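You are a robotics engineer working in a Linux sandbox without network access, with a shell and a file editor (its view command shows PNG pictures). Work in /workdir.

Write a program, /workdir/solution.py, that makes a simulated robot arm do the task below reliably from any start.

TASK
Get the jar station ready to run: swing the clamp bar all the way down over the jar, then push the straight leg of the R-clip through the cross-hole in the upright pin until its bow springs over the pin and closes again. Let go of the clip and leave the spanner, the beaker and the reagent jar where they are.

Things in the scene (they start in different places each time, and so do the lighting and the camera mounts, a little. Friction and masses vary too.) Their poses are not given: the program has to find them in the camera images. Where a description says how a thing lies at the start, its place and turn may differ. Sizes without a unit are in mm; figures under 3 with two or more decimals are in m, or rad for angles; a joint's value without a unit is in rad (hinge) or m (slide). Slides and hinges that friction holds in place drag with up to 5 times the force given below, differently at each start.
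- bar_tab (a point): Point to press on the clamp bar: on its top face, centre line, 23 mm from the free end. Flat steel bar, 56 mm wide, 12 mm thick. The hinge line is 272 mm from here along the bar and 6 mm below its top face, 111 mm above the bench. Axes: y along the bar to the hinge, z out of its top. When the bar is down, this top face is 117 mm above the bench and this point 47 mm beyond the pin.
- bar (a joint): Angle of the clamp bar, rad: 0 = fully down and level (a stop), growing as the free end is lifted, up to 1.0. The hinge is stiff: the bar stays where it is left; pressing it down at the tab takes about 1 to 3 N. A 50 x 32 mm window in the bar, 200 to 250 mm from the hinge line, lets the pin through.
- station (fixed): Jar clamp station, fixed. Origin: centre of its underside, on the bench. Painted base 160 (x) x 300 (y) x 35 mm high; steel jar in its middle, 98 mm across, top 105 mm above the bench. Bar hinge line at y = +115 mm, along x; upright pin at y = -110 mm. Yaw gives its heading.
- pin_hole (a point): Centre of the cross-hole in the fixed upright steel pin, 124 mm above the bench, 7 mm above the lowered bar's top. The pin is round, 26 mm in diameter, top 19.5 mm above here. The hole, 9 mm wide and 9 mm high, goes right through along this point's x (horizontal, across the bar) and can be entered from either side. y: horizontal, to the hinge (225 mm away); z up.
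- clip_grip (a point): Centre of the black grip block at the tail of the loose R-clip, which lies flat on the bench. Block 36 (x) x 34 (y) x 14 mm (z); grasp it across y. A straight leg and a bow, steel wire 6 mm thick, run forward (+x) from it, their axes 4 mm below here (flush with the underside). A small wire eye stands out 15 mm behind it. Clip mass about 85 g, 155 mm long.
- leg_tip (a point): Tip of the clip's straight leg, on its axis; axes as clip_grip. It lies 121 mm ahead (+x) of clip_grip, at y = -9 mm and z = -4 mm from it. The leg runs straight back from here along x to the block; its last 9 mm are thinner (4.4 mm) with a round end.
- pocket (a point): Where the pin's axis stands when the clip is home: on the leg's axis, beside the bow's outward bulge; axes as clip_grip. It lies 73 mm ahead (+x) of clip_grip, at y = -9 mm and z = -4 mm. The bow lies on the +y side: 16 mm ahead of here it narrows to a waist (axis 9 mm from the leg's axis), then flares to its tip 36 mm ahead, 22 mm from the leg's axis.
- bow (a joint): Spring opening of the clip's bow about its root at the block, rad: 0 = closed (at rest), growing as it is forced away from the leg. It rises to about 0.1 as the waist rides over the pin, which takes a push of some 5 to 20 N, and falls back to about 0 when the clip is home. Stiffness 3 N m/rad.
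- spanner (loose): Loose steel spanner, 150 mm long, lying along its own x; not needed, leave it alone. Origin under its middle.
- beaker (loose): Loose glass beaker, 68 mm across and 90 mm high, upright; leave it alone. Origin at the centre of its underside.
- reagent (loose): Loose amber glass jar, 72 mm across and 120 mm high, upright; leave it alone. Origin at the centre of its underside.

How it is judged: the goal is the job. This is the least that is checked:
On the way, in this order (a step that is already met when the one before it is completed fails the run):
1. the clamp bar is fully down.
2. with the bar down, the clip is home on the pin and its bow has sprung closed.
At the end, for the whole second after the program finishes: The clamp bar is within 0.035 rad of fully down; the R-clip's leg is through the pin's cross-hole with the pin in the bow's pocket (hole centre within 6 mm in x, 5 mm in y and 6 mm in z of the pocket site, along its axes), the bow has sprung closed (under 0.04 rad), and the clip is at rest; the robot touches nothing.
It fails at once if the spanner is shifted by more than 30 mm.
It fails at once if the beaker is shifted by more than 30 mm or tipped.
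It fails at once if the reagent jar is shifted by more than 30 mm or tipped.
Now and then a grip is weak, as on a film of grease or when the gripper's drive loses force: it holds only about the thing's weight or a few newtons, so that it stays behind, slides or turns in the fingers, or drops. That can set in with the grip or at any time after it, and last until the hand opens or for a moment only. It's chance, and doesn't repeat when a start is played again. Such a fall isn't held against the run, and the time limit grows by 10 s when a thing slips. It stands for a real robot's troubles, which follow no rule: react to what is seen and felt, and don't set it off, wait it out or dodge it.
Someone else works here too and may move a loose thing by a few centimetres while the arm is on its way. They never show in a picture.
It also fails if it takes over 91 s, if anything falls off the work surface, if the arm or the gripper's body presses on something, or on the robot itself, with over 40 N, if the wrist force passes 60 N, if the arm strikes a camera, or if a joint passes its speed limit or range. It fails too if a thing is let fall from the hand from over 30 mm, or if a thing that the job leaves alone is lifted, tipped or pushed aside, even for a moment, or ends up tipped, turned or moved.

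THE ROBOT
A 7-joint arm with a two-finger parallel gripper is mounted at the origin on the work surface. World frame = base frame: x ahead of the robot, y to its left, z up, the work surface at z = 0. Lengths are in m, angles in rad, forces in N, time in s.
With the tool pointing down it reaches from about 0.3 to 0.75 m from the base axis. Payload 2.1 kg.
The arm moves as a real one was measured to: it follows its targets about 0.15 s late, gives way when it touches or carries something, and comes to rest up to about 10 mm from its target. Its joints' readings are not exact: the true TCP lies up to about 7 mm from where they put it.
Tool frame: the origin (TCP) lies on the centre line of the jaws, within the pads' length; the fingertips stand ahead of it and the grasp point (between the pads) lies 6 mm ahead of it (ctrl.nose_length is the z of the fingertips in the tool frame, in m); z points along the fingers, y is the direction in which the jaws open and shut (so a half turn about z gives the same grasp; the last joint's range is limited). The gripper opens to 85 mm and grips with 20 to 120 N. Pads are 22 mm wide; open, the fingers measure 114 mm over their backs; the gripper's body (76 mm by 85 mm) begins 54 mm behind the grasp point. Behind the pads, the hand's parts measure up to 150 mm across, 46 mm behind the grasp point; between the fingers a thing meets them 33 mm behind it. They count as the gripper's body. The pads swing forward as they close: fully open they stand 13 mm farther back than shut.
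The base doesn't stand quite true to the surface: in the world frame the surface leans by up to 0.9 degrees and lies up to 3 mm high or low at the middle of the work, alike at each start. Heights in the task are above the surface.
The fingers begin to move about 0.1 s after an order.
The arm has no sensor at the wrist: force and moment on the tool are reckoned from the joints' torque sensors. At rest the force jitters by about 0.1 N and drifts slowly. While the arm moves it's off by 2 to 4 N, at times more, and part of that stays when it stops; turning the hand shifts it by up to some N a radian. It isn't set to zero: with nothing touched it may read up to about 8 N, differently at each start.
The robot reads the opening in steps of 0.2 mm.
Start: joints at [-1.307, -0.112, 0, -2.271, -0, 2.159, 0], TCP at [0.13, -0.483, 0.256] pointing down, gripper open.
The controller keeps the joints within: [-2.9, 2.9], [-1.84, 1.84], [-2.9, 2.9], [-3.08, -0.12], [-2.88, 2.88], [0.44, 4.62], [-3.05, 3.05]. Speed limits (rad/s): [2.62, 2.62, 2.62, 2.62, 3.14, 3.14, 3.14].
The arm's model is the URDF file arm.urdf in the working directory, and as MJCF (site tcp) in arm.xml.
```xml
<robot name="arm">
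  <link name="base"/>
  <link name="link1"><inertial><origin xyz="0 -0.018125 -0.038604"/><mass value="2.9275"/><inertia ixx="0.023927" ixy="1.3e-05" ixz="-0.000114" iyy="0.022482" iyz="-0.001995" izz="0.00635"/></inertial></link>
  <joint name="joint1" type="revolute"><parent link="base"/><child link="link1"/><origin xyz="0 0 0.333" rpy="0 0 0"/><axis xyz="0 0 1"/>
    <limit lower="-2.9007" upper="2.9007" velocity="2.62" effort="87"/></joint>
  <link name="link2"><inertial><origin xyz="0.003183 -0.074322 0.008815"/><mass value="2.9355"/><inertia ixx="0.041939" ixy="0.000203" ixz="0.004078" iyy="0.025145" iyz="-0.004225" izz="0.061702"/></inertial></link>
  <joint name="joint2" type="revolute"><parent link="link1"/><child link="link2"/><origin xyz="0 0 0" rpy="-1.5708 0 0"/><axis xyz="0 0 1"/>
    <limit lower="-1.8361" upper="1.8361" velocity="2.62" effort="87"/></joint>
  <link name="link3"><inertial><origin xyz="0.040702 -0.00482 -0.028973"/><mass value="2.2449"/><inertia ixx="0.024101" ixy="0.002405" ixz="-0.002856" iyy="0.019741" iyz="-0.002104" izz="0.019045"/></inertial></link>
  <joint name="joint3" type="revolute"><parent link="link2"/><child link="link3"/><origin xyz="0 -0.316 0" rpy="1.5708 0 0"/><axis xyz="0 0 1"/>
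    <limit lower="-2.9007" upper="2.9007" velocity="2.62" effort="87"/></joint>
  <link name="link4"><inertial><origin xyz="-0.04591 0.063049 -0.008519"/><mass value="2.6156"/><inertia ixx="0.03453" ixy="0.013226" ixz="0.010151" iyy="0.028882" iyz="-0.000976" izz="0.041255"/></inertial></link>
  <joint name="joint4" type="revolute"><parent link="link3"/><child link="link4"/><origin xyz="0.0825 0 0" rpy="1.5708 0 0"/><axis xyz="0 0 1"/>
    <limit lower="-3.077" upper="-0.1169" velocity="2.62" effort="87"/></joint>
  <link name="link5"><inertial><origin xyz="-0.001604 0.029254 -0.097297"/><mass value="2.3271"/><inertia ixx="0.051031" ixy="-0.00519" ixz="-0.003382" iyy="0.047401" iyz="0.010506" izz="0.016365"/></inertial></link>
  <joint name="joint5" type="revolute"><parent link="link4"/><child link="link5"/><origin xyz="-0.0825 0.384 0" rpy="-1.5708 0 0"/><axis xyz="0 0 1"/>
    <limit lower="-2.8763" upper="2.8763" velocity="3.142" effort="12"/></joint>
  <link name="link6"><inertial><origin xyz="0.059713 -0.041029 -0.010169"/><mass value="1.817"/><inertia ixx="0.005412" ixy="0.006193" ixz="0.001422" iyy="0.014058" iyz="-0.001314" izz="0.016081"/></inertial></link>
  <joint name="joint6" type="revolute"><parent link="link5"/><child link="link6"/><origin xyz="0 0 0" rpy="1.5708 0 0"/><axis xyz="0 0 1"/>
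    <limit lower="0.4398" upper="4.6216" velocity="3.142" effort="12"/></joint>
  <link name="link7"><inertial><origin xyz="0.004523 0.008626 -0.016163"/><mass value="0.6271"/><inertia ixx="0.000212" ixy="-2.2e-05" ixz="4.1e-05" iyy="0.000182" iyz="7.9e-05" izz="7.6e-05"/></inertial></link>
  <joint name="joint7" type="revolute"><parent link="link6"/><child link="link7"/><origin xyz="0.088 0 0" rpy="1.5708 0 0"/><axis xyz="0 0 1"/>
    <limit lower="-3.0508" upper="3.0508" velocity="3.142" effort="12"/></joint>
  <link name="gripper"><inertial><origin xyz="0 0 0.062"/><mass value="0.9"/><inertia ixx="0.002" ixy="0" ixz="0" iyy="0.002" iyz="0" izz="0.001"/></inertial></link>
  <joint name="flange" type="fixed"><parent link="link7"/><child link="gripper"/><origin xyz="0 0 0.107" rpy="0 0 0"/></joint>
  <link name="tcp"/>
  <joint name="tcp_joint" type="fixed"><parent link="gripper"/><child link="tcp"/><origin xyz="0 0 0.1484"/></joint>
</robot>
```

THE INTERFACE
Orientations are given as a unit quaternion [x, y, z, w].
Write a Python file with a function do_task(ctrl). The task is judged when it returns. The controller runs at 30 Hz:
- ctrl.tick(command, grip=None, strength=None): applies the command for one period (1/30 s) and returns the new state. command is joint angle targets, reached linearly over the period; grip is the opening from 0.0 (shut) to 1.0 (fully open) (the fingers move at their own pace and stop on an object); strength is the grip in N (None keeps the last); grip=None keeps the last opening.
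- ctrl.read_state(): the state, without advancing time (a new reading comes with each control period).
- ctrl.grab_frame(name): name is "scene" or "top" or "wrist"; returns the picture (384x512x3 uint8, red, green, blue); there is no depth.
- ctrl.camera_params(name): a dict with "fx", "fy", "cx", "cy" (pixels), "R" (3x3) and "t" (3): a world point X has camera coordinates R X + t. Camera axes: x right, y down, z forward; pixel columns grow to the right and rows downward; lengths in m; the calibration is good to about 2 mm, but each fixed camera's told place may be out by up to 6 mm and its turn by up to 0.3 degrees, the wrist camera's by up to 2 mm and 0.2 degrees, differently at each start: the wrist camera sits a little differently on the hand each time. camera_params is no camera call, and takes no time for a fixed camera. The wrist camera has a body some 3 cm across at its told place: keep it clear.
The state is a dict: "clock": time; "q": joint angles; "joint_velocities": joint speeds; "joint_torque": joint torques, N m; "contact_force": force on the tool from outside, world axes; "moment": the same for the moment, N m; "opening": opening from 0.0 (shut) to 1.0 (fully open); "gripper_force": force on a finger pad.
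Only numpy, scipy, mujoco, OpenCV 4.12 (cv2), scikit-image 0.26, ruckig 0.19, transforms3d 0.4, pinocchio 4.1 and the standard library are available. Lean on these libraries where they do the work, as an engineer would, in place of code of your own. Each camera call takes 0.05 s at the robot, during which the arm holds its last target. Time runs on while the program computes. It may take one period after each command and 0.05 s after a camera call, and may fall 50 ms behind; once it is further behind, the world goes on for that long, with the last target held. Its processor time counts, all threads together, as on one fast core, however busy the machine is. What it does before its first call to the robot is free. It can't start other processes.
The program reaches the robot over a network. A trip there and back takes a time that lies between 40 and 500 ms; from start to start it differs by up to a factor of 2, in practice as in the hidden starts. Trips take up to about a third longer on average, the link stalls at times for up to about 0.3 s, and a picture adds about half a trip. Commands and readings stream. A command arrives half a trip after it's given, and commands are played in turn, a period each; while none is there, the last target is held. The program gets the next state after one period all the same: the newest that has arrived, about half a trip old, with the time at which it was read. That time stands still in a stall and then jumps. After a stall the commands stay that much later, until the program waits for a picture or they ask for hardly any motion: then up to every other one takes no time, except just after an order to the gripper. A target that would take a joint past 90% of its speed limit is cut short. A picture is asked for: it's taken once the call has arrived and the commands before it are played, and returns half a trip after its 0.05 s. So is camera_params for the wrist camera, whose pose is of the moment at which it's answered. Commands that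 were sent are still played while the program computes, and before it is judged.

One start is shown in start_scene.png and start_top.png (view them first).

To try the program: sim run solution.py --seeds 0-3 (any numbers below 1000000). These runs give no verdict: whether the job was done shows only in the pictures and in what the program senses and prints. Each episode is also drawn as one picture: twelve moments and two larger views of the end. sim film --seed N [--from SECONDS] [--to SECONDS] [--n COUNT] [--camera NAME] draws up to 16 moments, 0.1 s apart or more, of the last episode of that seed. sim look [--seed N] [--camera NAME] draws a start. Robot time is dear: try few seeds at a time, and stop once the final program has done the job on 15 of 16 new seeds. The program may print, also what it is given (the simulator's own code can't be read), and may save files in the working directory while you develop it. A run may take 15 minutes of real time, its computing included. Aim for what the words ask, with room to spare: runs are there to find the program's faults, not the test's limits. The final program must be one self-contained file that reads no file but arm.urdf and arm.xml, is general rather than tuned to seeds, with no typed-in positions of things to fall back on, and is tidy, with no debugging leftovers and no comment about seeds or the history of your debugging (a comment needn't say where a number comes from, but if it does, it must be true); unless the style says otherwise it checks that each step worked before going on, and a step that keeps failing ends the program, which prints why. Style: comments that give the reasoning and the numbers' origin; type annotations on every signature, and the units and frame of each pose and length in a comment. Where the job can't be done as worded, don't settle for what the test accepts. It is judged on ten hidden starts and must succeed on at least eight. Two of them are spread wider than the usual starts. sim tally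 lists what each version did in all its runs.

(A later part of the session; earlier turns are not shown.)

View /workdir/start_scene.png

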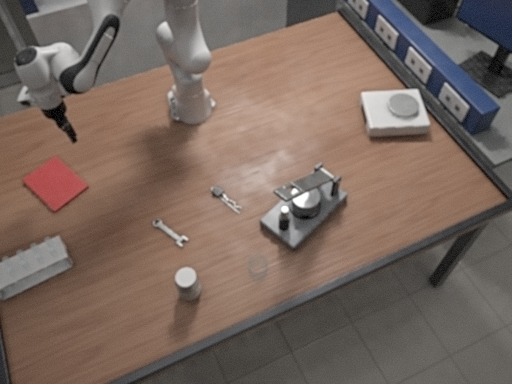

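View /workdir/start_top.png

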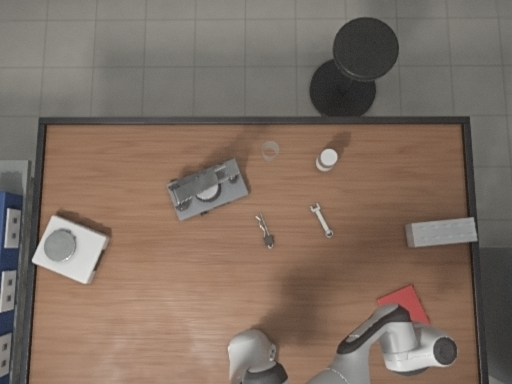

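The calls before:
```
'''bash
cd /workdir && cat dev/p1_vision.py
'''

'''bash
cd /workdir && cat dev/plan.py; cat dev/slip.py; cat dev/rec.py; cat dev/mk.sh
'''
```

```text
from __future__ import annotations

import itertools
from collections import deque
from dataclasses import dataclass, replace
from typing import Any, Callable, Iterable, Sequence

import cv2
import mujoco
import numpy as np
import ruckig
from scipy.interpolate import PchipInterpolator

Array = np.ndarray
MM = 1e-3
cv2.setNumThreads(1)  # all threads' time is charged to the program, so more of them gain nothing


class Failure(Exception):
    """A step could not be done; the message says why."""


# ------------------------------------------------------------------ poses (4 x 4 matrices, in m)

def pose(xyz: Sequence[float] = (0, 0, 0), rotvec: Sequence[float] = (0, 0, 0)) -> Array:
    """Pose from a shift (m) and a rotation vector (rad), both in the parent frame."""
    out = np.eye(4)
    out[:3, :3] = cv2.Rodrigues(np.array(rotvec, float))[0]
    out[:3, 3] = xyz
    return out


def apply(frame: Array, points: Array) -> Array:
    """Points (..., 3; m) given in `frame`, in that frame's parent."""
    return points @ frame[:3, :3].T + frame[:3, 3]


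def turn_of(frame: Array) -> Array:
    """Rotation vector (rad, parent frame) of a pose or rotation matrix."""
    return cv2.Rodrigues(np.ascontiguousarray(frame[:3, :3]))[0].ravel()


def apply_each(frames: Array, samples: Array) -> Array:
    """Line samples (n, 2, 3; m) placed by each of the poses (k, 4, 4), as (k * n, 2, 3)."""
    points = samples.reshape(-1, 3) @ frames[:, :3, :3].transpose(0, 2, 1) + frames[:, None, :3, 3]
    return points.reshape(-1, 2, 3)


def steps(limit: float, step: float) -> Array:
    """Values from -limit to limit."""
    return np.arange(-limit, limit + step / 2, step)


def heading_of(frame: Array) -> float:
    """Direction of a pose's x axis about the parent's z axis (rad)."""
    return float(np.arctan2(frame[1, 0], frame[0, 0]))


def unit(vectors: Array) -> Array:
    return vectors / np.maximum(np.linalg.norm(vectors, axis=-1, keepdims=True), 1e-12)


# ------------------------------------------------------------------ the parts' shapes

# Station frame (m): origin under the middle of the base, y to the hinge, z up. From the task.
HINGE = np.array([0, 115, 111]) * MM
HOLE = np.array([0, -110, 124]) * MM
PIN_RADIUS = 13 * MM
PIN_TOP = 143.5 * MM
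BAR_TOP = 117 * MM

# Clip frame (m): origin at clip_grip, x along the leg, bow on +y. From the task, except the bow's
# first five corners, which were fitted to wrist pictures.
LEG_TIP = np.array([121, -9, -4]) * MM
POCKET = np.array([73, -9, -4]) * MM
BLOCK = np.array([18, 17, 7]) * MM  # half sizes
WIRE_RADIUS = 3 * MM
LEG = np.array([[18, -9, -4], [112, -9, -4]]) * MM
BOW = np.array([[18, 9.2, -4], [45.7, 1, -4], [60.6, 6.2, -4], [65.7, 9.5, -4], [79.7, 9.5, -4],
                [89, 0, -4], [109, 13, -4]]) * MM

# Solid stand-in for the station (station frame, m), used to tell which edges a camera can see.
# The pin's collar and the hinge's cheeks are not in the task; their sizes are read off pictures.
STATION_XML = """
<mujoco><worldbody>
  <geom type="box" pos="0 0 .0175" size=".08 .15 .0175"/>
  <geom type="cylinder" pos="0 0 .07" size=".049 .035"/>
  <geom type="cylinder" pos="0 -.11 .068" size=".019 .033"/>
  <geom type="cylinder" pos="0 -.11 .122" size=".013 .0215"/>
  <geom type="box" pos=".04 .115 .082" size=".008 .016 .047"/>
  <geom type="box" pos="-.04 .115 .082" size=".008 .016 .047"/>
  <body pos="0 .115 .111"><joint axis="-1 0 0"/>
    <geom type="box" pos="0 -.1 0" size=".028 .1 .006"/>
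    <geom type="box" pos=".022 -.225 0" size=".006 .025 .006"/>
    <geom type="box" pos="-.022 -.225 0" size=".006 .025 .006"/>
    <geom type="box" pos="0 -.2725 0" size=".028 .0225 .006"/>
  </body>
</worldbody></mujoco>"""
STATION_MODEL = mujoco.MjModel.from_xml_string(STATION_XML)
STATION_DATA = mujoco.MjData(STATION_MODEL)


def along(corners: Sequence[Sequence[float]], step: float, margin: float = 2.5 * MM) -> Array:
    """Samples (n, 2, 3) of a polyline: each is a point and a second one 1 mm further along (m).

    `margin` (m) is left out at each corner, where the parts are rounded.
    """
    out = []
    for a, b in zip(np.array(corners[:-1]), np.array(corners[1:])):
        length = np.linalg.norm(b - a)
        count = max(1, round((length - 2 * margin) / step))
        s = margin + (np.arange(count) + 0.5) * (length - 2 * margin) / count
        out.append(a + (s[:, None, None] + np.array([[0], [MM]])) * (b - a) / length)
    return np.concatenate(out)


def rectangle(half_x: float, y0: float, y1: float, z: float, step: float) -> Array:
    """Samples of a level rectangle that is centred in x (m)."""
    return along([(-half_x, y0, z), (half_x, y0, z), (half_x, y1, z), (-half_x, y1, z),
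                  (-half_x, y0, z)], step)


def circle(y: float, z: float, radius: float, count: int) -> Array:
    """Samples of a level circle about (0, y, z) (m)."""
    a = np.linspace(0, 2 * np.pi, count, endpoint=False)[:, None] + [0, MM / radius]
    return np.stack([radius * np.cos(a), y + radius * np.sin(a), z + 0 * a], -1)


# Edges of the fixed parts (station frame) and of the bar (frame on the hinge line), in m. They are
# bevelled, and so show up to 1.4 mm off the task's sizes; the figures were fitted to pictures.
FIXED_EDGES = np.concatenate([
    rectangle(78.5 * MM, -150 * MM, 150 * MM, 34.3 * MM, 8 * MM),
    circle(HOLE[1], PIN_TOP - 0.4 * MM, 11.8 * MM, 32)])
BAR_EDGES = np.concatenate([
    along(np.array([(-26.9, -250, 5.8), (-26.9, -294.8, 5.8), (26.9, -294.8, 5.8),
                    (26.9, -250, 5.8)]) * MM, 5 * MM),
    rectangle(16.2 * MM, -250.8 * MM, -199 * MM, 5.8 * MM, 4 * MM),
    *(along(np.array([(side * x, y0, 5.8), (side * x, y1, 5.8)]) * MM, 5 * MM)
      for side in (-1, 1) for x, y0, y1 in ((26.6, -25, -200), (27.5, -200, -250)))])
# Points on top of the station with its bar down (station frame, m), for keeping the hand clear.
STATION_TOPS = np.concatenate([
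    rectangle(80 * MM, -150 * MM, 150 * MM, 35 * MM, 5 * MM),
    rectangle(28 * MM, -180 * MM, HINGE[1], BAR_TOP, 4 * MM),
    circle(0, 105 * MM, 49 * MM, 48),
    circle(HOLE[1], PIN_TOP, PIN_RADIUS, 16)])[:, 0]


def bar_frame(angle: float) -> Array:
    """Pose of the bar's hinge frame in the station frame, with the bar lifted by `angle` (rad)."""
    return pose(HINGE, (-angle, 0, 0))


def station_edges(angle: float) -> Array:
    """Edge samples of the whole station (station frame, m)."""
    return np.concatenate([FIXED_EDGES, apply(bar_frame(angle), BAR_EDGES)])


def unhidden(points: Array, eye: Array, angle: float) -> Array:
    """Which points the station doesn't hide from `eye` (both in the station frame, m)."""
    STATION_DATA.qpos[0] = angle
    mujoco.mj_kinematics(STATION_MODEL, STATION_DATA)
    mujoco.mj_comPos(STATION_MODEL, STATION_DATA)
    rays = points - eye
    hit, reach = np.zeros(len(rays), np.int32), np.zeros(len(rays))
    mujoco.mj_multiRay(STATION_MODEL, STATION_DATA, eye, unit(rays).ravel(), None, 1, -1, hit,
                       reach, None, len(rays), 10.0)
    return (hit < 0) | (reach > np.linalg.norm(rays, axis=1) - 3 * MM)


# ------------------------------------------------------------------ pictures

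class View:
    """One picture with its camera; `camera` is the camera's pose in the world (m)."""

    def __init__(self, picture: Array, params: dict[str, Any], camera: Array) -> None:
        self.rgb = picture.astype(np.float32)
        self.camera = camera
        self.from_world = np.linalg.inv(camera)
        self.focal = np.array([params["fx"], params["fy"]])
        self.centre = np.array([params["cx"], params["cy"]])
        self.usable = np.zeros(picture.shape[:2], np.float32)  # 0 on the border and the hand
        self.usable[3:-3, 3:-3] = 1
        self.brightness = self.rgb.mean(axis=2)
        # The bench is orange and every part is grey or black, whatever the light and shade.
        self.orange = (self.rgb[..., 0] - self.rgb[..., 2]) / (3 * self.brightness + 30)
        # Edges are sought in log brightness, so that shade doesn't weaken them, and in colour.
        self.contrast = cv2.GaussianBlur(
            np.dstack([np.log(self.brightness + 25), 4 * self.orange]), (0, 0), 0.6)

    def project(self, points: Array) -> Array:
        """Pixels (..., 2) of world points (..., 3; m)."""
        local = apply(self.from_world, points)
        return local[..., :2] / np.maximum(local[..., 2:], 0.01) * self.focal + self.centre

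    def look_up(self, layer: Array, pixels: Array) -> Array:
        """Values of one of this view's layers at pixels (n, m, 2)."""
        parts = np.array_split(pixels.astype(np.float32), 1 + len(pixels) // 32000)  # OpenCV's cap
        return np.concatenate([cv2.remap(layer, part, None, cv2.INTER_LINEAR,
                                         borderMode=cv2.BORDER_REPLICATE) for part in parts])

    def sees(self, points: Array) -> Array:
        """Which world points (n, 3; m) fall on the usable part of the picture."""
        return self.look_up(self.usable, self.project(points)[:, None])[:, 0] > 0.99

    def across(self, samples: Array, offsets: Array, layer: Array) -> tuple[Array, Array, Array]:
        """Pixels and picture normals of line samples (world, m), and `layer` at `offsets` px."""
        ends = self.project(samples)
        normal = unit(ends[:, 1] - ends[:, 0])[:, ::-1] * [1, -1]
        grid = ends[:, :1] + offsets[..., None] * normal[:, None]
        return ends[:, 0], normal, self.look_up(layer, grid)

    def edge_strength(self, samples: Array, offsets: Array) -> tuple[Array, Array, Array]:
        """As `across`, with the change of contrast per pixel in place of a layer."""
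        pixel, normal, ahead = self.across(samples, offsets + 0.5, self.contrast)
        behind = self.across(samples, offsets - 0.5, self.contrast)[2]
        return pixel, normal, np.linalg.norm(ahead - behind, axis=2)

    def flatten(self, xs: Array, ys: Array, z: float) -> tuple[Array, Array, Array]:
        """Greyness (0 wood .. 1 grey), brightness and usability on a level world grid (m)."""
        x, y = np.meshgrid(xs, ys, indexing="ij")
        pixels = self.project(np.stack([x, y, np.full_like(x, z)], -1))
        orange, usable = self.look_up(self.orange, pixels), self.look_up(self.usable, pixels) > 0.99
        wood = max(np.percentile(orange[usable], 65), 0.08) if usable.any() else 1.0
        return np.clip(1 - orange / wood, 0, 1), self.look_up(self.brightness, pixels), usable


@dataclass
class Match:
    """Where model samples were found in one view."""
    view: View
    index: Array  # which of the model's samples
    pixel: Array  # (n, 2) px
    normal: Array  # (n, 2) direction in which the pixel was measured
    clarity: Array  # 0 (nothing there) .. 1 (clear)
    trust: Array | float = 1.0  # how much the place that was found counts, 0 .. 1

    def misses(self, points: Array) -> Array:
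        """Distances (px) from the model's points (world, m) to what was found."""
        return ((self.view.project(points[self.index]) - self.pixel) * self.normal).sum(axis=1)


def peaks(response: Array, offsets: Array) -> tuple[Array, Array]:
    """Place (px) and height of each row's best peak; those near the expected place count more."""
    inner = response[:, 1:-1]
    is_peak = (inner >= response[:, :-2]) & (inner > response[:, 2:])
    best = np.argmax(inner * is_peak * np.exp(-(offsets[1:-1] / offsets[-1]) ** 2), axis=1)
    rows = np.arange(len(response))
    left, mid, right = (response[rows, best + k] for k in range(3))
    shift = np.clip(0.5 * (right - left) / np.maximum(2 * mid - left - right, 1e-6), -0.5, 0.5)
    return offsets[best + 1] + shift * (offsets[1] - offsets[0]), mid * is_peak[rows, best]


def match_edges(view: View, samples: Array, index: Array, radius: float) -> Match:
    """Finds the edge within `radius` px of each chosen sample (world, m)."""
    offsets = np.arange(-radius, radius + 0.1, 0.5)
    pixel, normal, strength = view.edge_strength(samples[index], offsets)
    place, height = peaks(strength, offsets)
    # Noise and wood grain stay under about 0.03 a pixel.
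    return Match(view, index, pixel + place[:, None] * normal, normal,
                 np.clip((height - 0.02) / 0.06, 0, 1))


def fit(points_at: Callable[[Array], Array], match: Callable[[Array, float], list[Match]],
        spread: Array, radii: Sequence[float]) -> tuple[Array, float]:
    """Fits a model's parameters, which start at 0 with standard deviations `spread`.

    Matching and robust Gauss-Newton steps alternate while the search radius (px) shrinks.
    Returns the parameters and the share of samples that were found within a pixel or so.
    """
    x, share = np.zeros(len(spread)), 0.0
    for radius in radii:
        matches = match(x, radius)
        if not matches:
            return x, 0.0
        clarity = np.concatenate([m.clarity for m in matches])
        weight = np.concatenate([m.clarity * m.trust for m in matches])

        def misses(values: Array) -> Array:
            points = points_at(values)
            return np.concatenate([m.misses(points) for m in matches])

        miss = misses(x)
        slope = np.stack([(misses(x + 0.01 * s) - miss) / 0.01 for s in np.diag(spread)], 1)
        step = np.zeros(len(x))
        for _ in range(6):
            # Cauchy weights; neighbouring samples share their errors, so each counts as 1.5 px.
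            w = weight / (1 + ((miss + slope @ step) / (radius / 4)) ** 2) / 1.5 ** 2
            step = np.linalg.solve(slope.T @ (w[:, None] * slope) + np.eye(len(x)),
                                   -slope.T @ (w * miss) - x / spread)
        x = x + step * spread
        share = float(np.mean((np.abs(miss + slope @ step) < 1.2) & (clarity > 0.2)))
    return x, share


# ------------------------------------------------------------------ finding the station

@dataclass
class Station:
    frame: Array  # station frame in the world (m)
    angle: float  # bar angle (rad)
    share: float = 0.0  # share of its visible edges that the pictures confirm


def visible_edges(view: View, frame: Array, angle: float) -> tuple[Array, Array]:
    """The station's edge samples (world, m) and the indices of those that the view shows."""
    local = station_edges(angle)
    world = apply(frame, local)
    eye = apply(np.linalg.inv(frame), view.camera[:3, 3])
    return world, np.flatnonzero(view.sees(world[:, 0]) & unhidden(local[:, 0], eye, angle))


def fit_station(views: Sequence[View], guess: Station, spread: Sequence[float],
                radii: Sequence[float]) -> Station:
    """Refines a station; `spread` is the doubt in the hole's place (m), turn and bar (rad)."""
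    def moved(x: Array) -> Station:
        return Station(guess.frame @ pose(HOLE + x[:3], x[3:6]) @ pose(-HOLE), guess.angle + x[6])

    def points_at(x: Array) -> Array:
        station = moved(x)
        return apply(station.frame, station_edges(station.angle)[:, 0])

    def match(x: Array, radius: float) -> list[Match]:
        station = moved(x)
        seen = [(v, *visible_edges(v, station.frame, station.angle)) for v in views]
        return [match_edges(v, world, index, radius) for v, world, index in seen if len(index)]

    x, share = fit(points_at, match, np.array(spread), radii)
    station = moved(x)
    station.share = share
    return station


def edge_scores(view: View, frames: Sequence[Array], samples: Array) -> Array:
    """For each pose (world, m), how well edge samples given in it lie on the picture's edges."""
    world = apply_each(np.array(frames), samples)
    strength = view.edge_strength(world, np.array([-0.8, 0.8]))[2].max(axis=1)
    # The root keeps a few glaring edges from outweighing many faint ones.
    return np.sqrt(strength * view.sees(world[:, 0])).reshape(len(frames), -1).mean(axis=1)


def scan_bar(views: Sequence[View], frame: Array) -> float:
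    """Bar angle (rad) at which the bar's outline lies on the most edges."""
    angles = np.arange(0, 1.05, 0.0125)
    frames = [frame @ bar_frame(angle) for angle in angles]
    return float(angles[np.argmax(sum(edge_scores(view, frames, BAR_EDGES) for view in views))])


def slide_station(view: View, guess: Station, samples: Array, reach: float) -> Station:
    """The station shifted level by up to `reach` (m) to put some of its samples on edges."""
    frames = [guess.frame @ pose((x, y, 0))
              for x, y in itertools.product(steps(reach, reach / 10), repeat=2)]
    return Station(frames[np.argmax(edge_scores(view, frames, samples))], guess.angle)


def refind_station(view: View, rough: Station) -> Station:
    """The station with its bar up, from a wrist picture and what the fixed cameras gave.

    The base is placed first. The bar's end is much nearer the camera, where the lean of the bench
    and of the hand (together up to about 0.03 rad) shifts it a long way, so that is tried next.
    A lean along the bar can't be told from a change of the bar's angle, and is kept small.
    """
    index = visible_edges(view, rough.frame, rough.angle)[1]
    base = slide_station(view, rough, FIXED_EDGES[index[index < len(FIXED_EDGES)]], 24 * MM).frame
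    options = [Station(base @ pose((0, y, 0), (0, lean, 0)), rough.angle + angle)
               for y in steps(6 * MM, 2 * MM) for lean in steps(0.04, 0.005)
               for angle in steps(0.15, 0.03)]
    scores = edge_scores(view, [s.frame @ bar_frame(s.angle) for s in options], BAR_EDGES[::2])
    return fit_station([view], options[np.argmax(scores)],
                       (0.005, 0.005, 0.005, 0.001, 0.01, 0.03, 0.03), (8, 6, 4, 3, 2))


def bench_grid(step: float) -> tuple[Array, Array]:
    """World x and y (m) of a grid over the bench ahead of the robot, a little beyond its reach."""
    return np.arange(0.2, 0.88, step), np.arange(-0.6, 0.68, step)


def find_station(top: View, scene: View) -> Station:
    """Finds the station with the fixed cameras, to about 1 cm."""
    step = 5 * MM
    xs, ys = bench_grid(step)
    # Only where both cameras see grey at the height of the base's top can the base be.
    grey = np.minimum(top.flatten(xs, ys, 35 * MM)[0], scene.flatten(xs, ys, 35 * MM)[0])
    u, v = np.meshgrid(*[np.arange(-42, 43) * step] * 2, indexing="ij")
    best = (-np.inf, 0.0, 0.0, 0.0)
    for yaw in np.radians(np.arange(-90, 90, 4)):
        outside = np.maximum(np.abs(u * np.cos(yaw) + v * np.sin(yaw)) - 80 * MM,
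                             np.abs(v * np.cos(yaw) - u * np.sin(yaw)) - 150 * MM)
        base, rim = outside < 0, (outside >= 0) & (outside < 30 * MM)
        score = cv2.filter2D(grey, -1, (base / base.sum() - rim / rim.sum()).astype(np.float32))
        i, j = np.unravel_index(np.argmax(score), score.shape)
        best = max(best, (score[i, j], xs[i], ys[j], yaw))
    found = []
    for yaw in (best[3], best[3] + np.pi):  # the base alone doesn't tell which end has the hinge
        station = Station(pose((best[1], best[2], 0), (0, 0, yaw)), 0.0)
        for radii in ((5, 4, 3), (3, 2.5, 2)):
            station.angle = scan_bar((top, scene), station.frame)
            station = fit_station((top, scene), station,
                                  (0.01, 0.01, 0.003, 0.002, 0.002, 0.05, 0.05), radii)
        found.append(station)
    return max(found, key=lambda s: s.share)


# ------------------------------------------------------------------ finding the clip

WIRES = np.concatenate([along(LEG, 3 * MM), along(BOW, 2.5 * MM, 1.5 * MM)])


def search_clip(view: View, xs: Array, ys: Array, station: Array) -> list[tuple[float, Array]]:
    """Likely poses (world, m) of a clip on the bench within the grid, best first, with scores.

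    Dark grey spots of the block's size are tried at every heading for two grey wires.
    """
    step = xs[1] - xs[0]
    grey, brightness, usable = view.flatten(xs, ys, 2 * BLOCK[2])
    if not usable.any():
        return []
    dark = grey * usable * np.clip(2 * (1.1 - brightness / np.median(brightness[usable])), 0, 1)
    inner, outer = (2 * round(size / step) + 1 for size in (12 * MM, 35 * MM))
    spot = cv2.blur(dark, (inner, inner)) - cv2.blur(dark, (outer, outer))
    on_station = np.abs(apply(np.linalg.inv(station), np.stack(
        np.meshgrid(xs, ys, [0.0], indexing="ij"), -1)[:, :, 0]))
    spot[(on_station[..., 0] < 85 * MM) & (on_station[..., 1] < 155 * MM)] = 0
    spot[np.hypot(xs[:, None], ys) > 0.8] = 0  # out of reach
    rows, cols = np.nonzero((spot == cv2.dilate(spot, np.ones((outer, outer)))) & (spot > 0.1))
    wood = max(np.percentile(view.orange[view.usable > 0], 75), 0.08)
    wire = WIRES[::2, 0]
    beside = wire + np.where(wire[:, 1:2] < -8 * MM, -1, 1) * [0, 9 * MM, 0]
    shifts = np.stack(np.meshgrid(*[[-3 * MM, 0, 3 * MM]] * 2, [0.0]), -1).reshape(-1, 3)
    turns = [pose(rotvec=(0, 0, a)) for a in np.radians(np.arange(0, 360, 2))]
    turned = np.array([apply(t, np.concatenate([wire, beside])) for t in turns])
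    found = []
    for k in np.argsort(-spot[rows, cols])[:5]:
        origins = np.array([xs[rows[k]], ys[cols[k]], BLOCK[2]]) + shifts
        pixels = view.project(origins[:, None, None] + turned).reshape(-1, turned.shape[1], 2)
        value = np.clip(1 - view.look_up(view.orange, pixels) / wood, 0, 1)
        value *= view.look_up(view.usable, pixels)
        lines = value[:, :len(wire)].mean(axis=1) - value[:, len(wire):].mean(axis=1)
        shift, turn = divmod(int(np.argmax(lines)), len(turns))
        # The spanner is a stronger grey line than the wires, so the block must count for more.
        score = float(spot[rows[k], cols[k]] * np.sqrt(np.clip(lines.max(), 0, 0.3) / 0.3))
        found.append((score, pose(origins[shift]) @ turns[turn]))
    return sorted(found, key=lambda f: -f[0])


def wire_response(view: View, samples: Array, offsets: Array) -> tuple[Array, Array, Array, Array]:
    """As `View.across`, with how much each place looks like a wire's axis; and if it is over wood.

    Over wood the wire is a grey band, which highlights don't shift. Over the grey station only
    its two edges show, so they stand in where there is no band.
    """
    half = WIRE_RADIUS * view.focal[0] / apply(view.from_world, samples[:, 0])[:, 2:]
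    taps = np.array([-1.5, -1.05, -0.75, -0.5, 0, 0.5, 0.75, 1.05, 1.5])  # in wire radii
    grid = (offsets[:, None] + half[:, :, None] * taps).reshape(len(samples), -1)
    pixel, normal, values = view.across(samples, grid, view.contrast)
    light, orange = np.moveaxis(values.reshape(len(samples), len(offsets), len(taps), 2), 3, 0)
    band = np.maximum(orange @ [0.5, 0, -0.2, -0.2, -0.2, -0.2, -0.2, 0, 0.5], 0)
    on_wood = np.clip(np.minimum(orange[..., 0], orange[..., -1]).max(axis=1, keepdims=True)
                      / 0.15 - 1, 0, 1)
    edges = np.sqrt(np.abs((light[..., 1] - light[..., 2]) * (light[..., 7] - light[..., 6])))
    return pixel, normal, on_wood * band + (1 - on_wood) * edges, on_wood[:, 0]


def match_wires(view: View, samples: Array, index: Array, radius: float,
                grey_trust: float) -> Match:
    """Finds the wire's axis within `radius` px of each chosen sample (world, m).

    Against grey, highlights pull it aside by a pixel or two; such places count `grey_trust`.
    """
    offsets = np.arange(-radius, radius + 0.1, 0.5)
    pixel, normal, response, on_wood = wire_response(view, samples[index], offsets)
    place, height = peaks(response, offsets)
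    return Match(view, index, pixel + place[:, None] * normal, normal,
                 np.clip((height - 0.02) / 0.15, 0, 1), np.maximum(on_wood, grey_trust))


def block_outline(eye: Array) -> Array:
    """Samples of the block's outline as seen from `eye` (both in the clip frame, m)."""
    x, y, z = BLOCK - np.array([1.2, 1.2, 0.4]) * MM  # rounded edges; fitted to wrist pictures
    near = np.sign(eye[2]) * z
    front, back, left, right = (-near if side_shows else near for side_shows in
                                (eye[0] > x, eye[0] < -x, eye[1] > y, eye[1] < -y))
    sides = ([(x, -y, front), (x, y, front)], [(-x, -y, back), (-x, y, back)],
             [(-x, y, left), (x, y, left)], [(-x, -y, right), (x, -y, right)])
    return np.concatenate([along(side, 2.5 * MM) for side in sides])


def fit_clip(view: View, guess: Array, spread: Sequence[float], pivot: Sequence[float] = (0, 0, 0),
             grey_trust: float = 0.05, block_trust: float = 1.0) -> tuple[Array, float]:
    """Refines a clip pose (world, m) and gives the share of its outline that is confirmed.

    `spread` is the doubt in its shift (m) and in its turn (rad) about `pivot` (clip frame, m).
    The trusts weigh the wires where grey is behind them, and the block's outline.
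    """
    model = np.concatenate([WIRES, block_outline(apply(np.linalg.inv(guess), view.camera[:3, 3]))])
    there, back = guess @ pose(pivot), pose(-np.array(pivot))

    def moved(x: Array) -> Array:
        return there @ pose(x[:3], x[3:]) @ back

    def match(x: Array, radius: float) -> list[Match]:
        world = apply(moved(x), model)
        seen = np.flatnonzero(view.sees(world[:, 0]))
        wires, block = seen[seen < len(WIRES)], seen[seen >= len(WIRES)]
        if not len(wires) or not len(block):
            return []
        return [match_wires(view, world, wires, radius, grey_trust),
                replace(match_edges(view, world, block, radius), trust=block_trust)]

    x, share = fit(lambda x: apply(moved(x), model[:, 0]), match, np.array(spread), (6, 4, 3, 3))
    return moved(x), share


def best_clip(view: View, frame: Array, pivot: Sequence[float] = (0, 0, 0),
              **ranges: Array) -> Array:
    """The clip pose (world, m) near `frame` that the picture bears out best.

    Tries all mixes of the given x, y, z (m) and pitch, yaw (rad) about `pivot` (clip frame, m).
    """
    axes = [ranges.get(name, [0.0]) for name in ("x", "y", "z", "pitch", "yaw")]
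    there, back = frame @ pose(pivot), pose(-np.array(pivot))
    guesses = np.array([there @ pose((x, y, z), (0, pitch, yaw)) @ back
                        for x, y, z, pitch, yaw in itertools.product(*axes)])
    block = block_outline(apply(np.linalg.inv(frame), view.camera[:3, 3]))[1::3]
    wires = apply_each(guesses, WIRES[::2])
    response = wire_response(view, wires, np.zeros(1))[2][:, 0] * view.sees(wires[:, 0])
    score = np.sqrt(response).reshape(len(guesses), -1).mean(axis=1)
    return guesses[np.argmax(score + 0.5 * edge_scores(view, guesses, block))]
```

```text
from u import *
import core
from multiprocessing import Pool
Q0=np.array([-1.307,-.112,0,-2.271,0,2.159,0])
class Fake:
    nose_length=.025
    def __init__(s): s.q=Q0.copy(); s.t=0; s.L=[]
    def read_state(s): return dict(clock=s.t,q=s.q,joint_velocities=np.zeros(7),contact_force=np.array([0,0,30.*(forward(s.q)[2,3]<.14)*s.p]),opening=.4,gripper_force=0)
    def camera_params(s,n): return dict(R=np.eye(3),t=np.zeros(3))
    def tick(s,q,**k): s.q=np.array(q); s.t+=1/30; s.L.append(s.q); return s.read_state()
def trial(seed):
    g=np.random.default_rng(seed); c=Fake(); c.p=0; j=Job.__new__(Job); r=j.robot=Robot(c); j.nose=.025; j.parked=Q0; out={}
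    j.station=Station(pose((g.uniform(.48,.7),g.uniform(.06,.38),0),(0,0,g.uniform(-.65,.65))),g.uniform(.4,.95))
    j.posture=best_posture(j.over_pin(-.03),Q0)
    if j.posture is None: return seed,'noposture',j.hole[:2,3]
    tr=Robot.travel; dev=[0,0,0]
    def t2(goal,speed=.45):
        n=len(c.L); a,b=forward(r.target),forward(goal); t=c.t; tr(r,goal,speed); T=np.array([forward(q) for q in c.L[n:]]); d=unit(b[:3,3]-a[:3,3]); e=T[:,:3,3]-a[:3,3]; e-=np.outer(e@d,d)
        dev[0]=max(dev[0],np.linalg.norm(e,axis=1).max()); dev[1]=max(dev[1],np.arccos(-T[:,2,2].clip(-1,1)).max()-max(np.arccos(-a[2,2].clip(-1,1)),np.arccos(-b[2,2].clip(-1,1)))); dev[2]=max(dev[2],c.t-t)
    r.travel=t2; snd=Robot.send; miss=[0]
    def s2(q): snd(r,q); miss[0]=max(miss[0],np.abs(difference(r.aim,forward(q))[:3]).max())
    r.send=s2
    tab=j.on_bar(j.station.angle); lookout=hand_down(level(tab),(.08,0,.045))@pose(rotvec=(0,0,np.pi))
    r.travel(j.usual_posture(lookout),.6); c.p=1; j.press_bar(6); c.p=0; m1=miss[0]; miss[0]=0; sw=np.abs(r.target-j.usual_posture(r.aim)).max()
    r.travel(inverse(j.over_pin(-.01,.045),j.posture),.3); r.travel(inverse(j.over_pin(),j.posture),.2); qs=r.target
    while 1:
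        clip=pose((g.uniform(.37,.7),g.uniform(-.42,.05),.01),(0,0,g.uniform(-3.14,3.14)))
        if np.hypot(*clip[:2,3])<.76 and j.clearance(j.to_grasp(clip))>.005: break
    try: j.hover_over(clip,.16); j.hover_over(clip,.045)
    except Failure as e: return seed,str(e),clip[:2,3]
    G=j.to_grasp(clip); r.follow(r.line(G,.05)); j.held=np.linalg.inv(G)@clip; j.taken_at=G; j.taken_posture=r.target
    try: j.carry_to_pin()
    except Failure as e: return seed,str(e),j.hole[:2,3]
    r.follow(r.line(j.tip_at(STANDOFF),.1)); j.creep_in(0,0); dq=np.abs(r.target-inverse(r.aim,qs)).max(); j.push_home(); t=c.t; L=np.array(c.L); j.withdraw(); j.held=j.held@pose(rotvec=(0,1.2,0)); j.lay_down(); j.rise(.2); r.travel(np.r_[Q0[:6],r.target[6]],.6)
    return seed,None,np.r_[dev[0]*1e3,dev[1],dev[2],m1*1e3,miss[0]*1e3,sw,dq,t,np.abs(np.diff(c.L,axis=0)).max()*30,np.abs(np.diff(c.L,2,axis=0)).max()*900]
if __name__=='__main__':
    with Pool(4) as p: R=p.map(trial,range(int(sys.argv[1])))
    print([x for x in R if x[1]]); S=[x[0] for x in R if not x[1]]; A=np.array([x[2] for x in R if not x[1]]); np.set_printoptions(precision=2)
    print('dev tilt maxT pressmiss miss swiv dq T vmax amax'); print(np.median(A,0),np.percentile(A,95,0),A.max(0),[S[i] for i in A.argmax(0)],sep='\n')
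# dev only: emulates a weak grip by easing the fingers to a bare touch
_PLAN = {}
_tick = _C.tick
_arm = {'n': None, 'gap': 0, 'dur': 0}
def _t2(s, q, **k):
    if _arm['n'] is not None:
        _arm['n'] -= 1
        if _arm['n'] == 0: k = dict(grip=_arm['gap'] / 85); print('   >>> WEAK', _arm)
        elif _arm['n'] == -_arm['dur']: k = dict(grip=0.); _arm['n'] = None
        elif _arm['n'] < 0 and k.get('grip') is not None and k['grip'] > .5: _arm['n'] = None
        elif _arm['n'] < 0: k = {}
    return _tick(s, q, **k)
_C.tick = _t2
def _hook(name):
    f = getattr(Job, name)
    def g(self, *a):
        k = int(abs(self.robot.ctrl.camera_params('top')['t'][0]) * 1e7); p = _PLAN.get(k)
        if p and p[0] == name: _arm.update(n=p[1], gap=p[2], dur=p[3]); del _PLAN[k]
        return f(self, *a)
    setattr(Job, name, g)
for _n in ('carry_to_pin', 'creep_in', 'push_home'): _hook(_n)


import pickle as _pk, sys as _sys, traceback as _tb
np.set_printoptions(precision=3, suppress=True, linewidth=200)
_REC = {'views': [], 'log': [], 'fixed': [], 'ctx': [], 'wig': None}
_J = []
_look = Robot.look
def _l(r):
    v = _look(r); f = _sys._getframe(1); j = f.f_locals.get('self'); _J[:] = [j]
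    _REC['views'].append((f.f_code.co_name, v.rgb.astype('u1'), dict(fx=v.focal[0], fy=v.focal[1], cx=v.centre[0], cy=v.centre[1]), v.camera, v.usable.astype('u1'), r.tool, dict(r.state)))
    _REC['ctx'].append((j.station.frame.copy(), j.station.angle, j.held.copy(), r.aim.copy(), {k: x.copy() for k, x in f.f_locals.items() if k in ('near', 'expected')}))
    return v
Robot.look = _l
_fv = Robot.fixed_view
def _f(r, n):
    v = _fv(r, n); _REC['fixed'].append((n, v.rgb.astype('u1'), dict(fx=v.focal[0], fy=v.focal[1], cx=v.centre[0], cy=v.centre[1]), v.camera)); return v
Robot.fixed_view = _f
def _h(H): return f"{(1e3 * H[:3, 3]).round(1)} {(1e3 * turn_of(pose(rotvec=(0, np.pi, 0)) @ H)).round()} tip {(1e3 * apply(H, LEG_TIP)).round(1)}"
def _wrap(name, show):
    f = getattr(Job, name)
    def g(self, *a, **k):
        o = f(self, *a, **k); print(f"{self.robot.state['clock']:5.1f} {name}", show(self, o)); return o
    setattr(Job, name, g)
_wrap('__init__', lambda j, o: (j.station.frame[:2, 3], round(heading_of(j.station.frame), 2), round(j.station.angle, 2), round(j.station.share, 2), j.posture.round(1)))
_wrap('press_bar', lambda j, o: 1e3 * o)
_wrap('survey_pin', lambda j, o: (o, 1e3 * j.hole[:3, 3], turn_of(j.station.frame), round(j.station.share, 2)))
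_wrap('see_lying_clip', lambda j, o: None if o is None else (1e3 * o[:3, 3], turn_of(o)))
_wrap('close_on', lambda j, o: _h(j.held))
_wrap('see_held_clip', lambda j, o: _h(o) + f" gap {j.robot.gap*1e3:.1f} {j.robot.state['gripper_force']:.0f}N tip {(1e3*j.tip()).round(1)}")
_wrap('pick_up', lambda j, o: _h(j.held))
_wrap('push_home', lambda j, o: 1e3 * j.tip())
_wrap('see_threaded_clip', lambda j, o: None if o is None else (round(1e3 * j.depth_of(o), 1), (1e3 * apply(np.linalg.inv(o), j.hole[:3, 3])).round(1), turn_of(np.linalg.inv(j.hole) @ o)))
_wrap('put_back', lambda j, o: '')
_rs = refind_station
def refind_station(*a):
    o = _rs(*a); print('  refind', o.frame[:3, 3], turn_of(o.frame), round(o.angle, 2), round(o.share, 2)); return o
_fc = fit_clip
def fit_clip(*a, **k):
    o = _fc(*a, **k); print(f'  [{o[1]:.2f}]', end=''); return o
class _C:
    def __init__(s, c): s.c = c; s.nose_length = c.nose_length; s.read_state = c.read_state; s.camera_params = c.camera_params; s.grab_frame = c.grab_frame
    def tick(s, q, **k):
        st = s.c.tick(q, **k); _REC['log'].append((np.array(q), k, st)); return st
_do = do_task
def do_task(ctrl):
    k = int(abs(ctrl.camera_params('top')['t'][0]) * 1e7)
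    try: _do(_C(ctrl))
    except Exception: print(_tb.format_exc())
    finally:
        _pk.dump(_REC, open(f'data/r{k}.pkl', 'wb')); print('rec', k)
cd /workdir; cat dev/p1_vision.py dev/p2_arm.py dev/p3_task.py > dev/core.py; cp dev/core.py solution.py; cat dev/core.py dev/rec.py "$@" > dev/run.py
```

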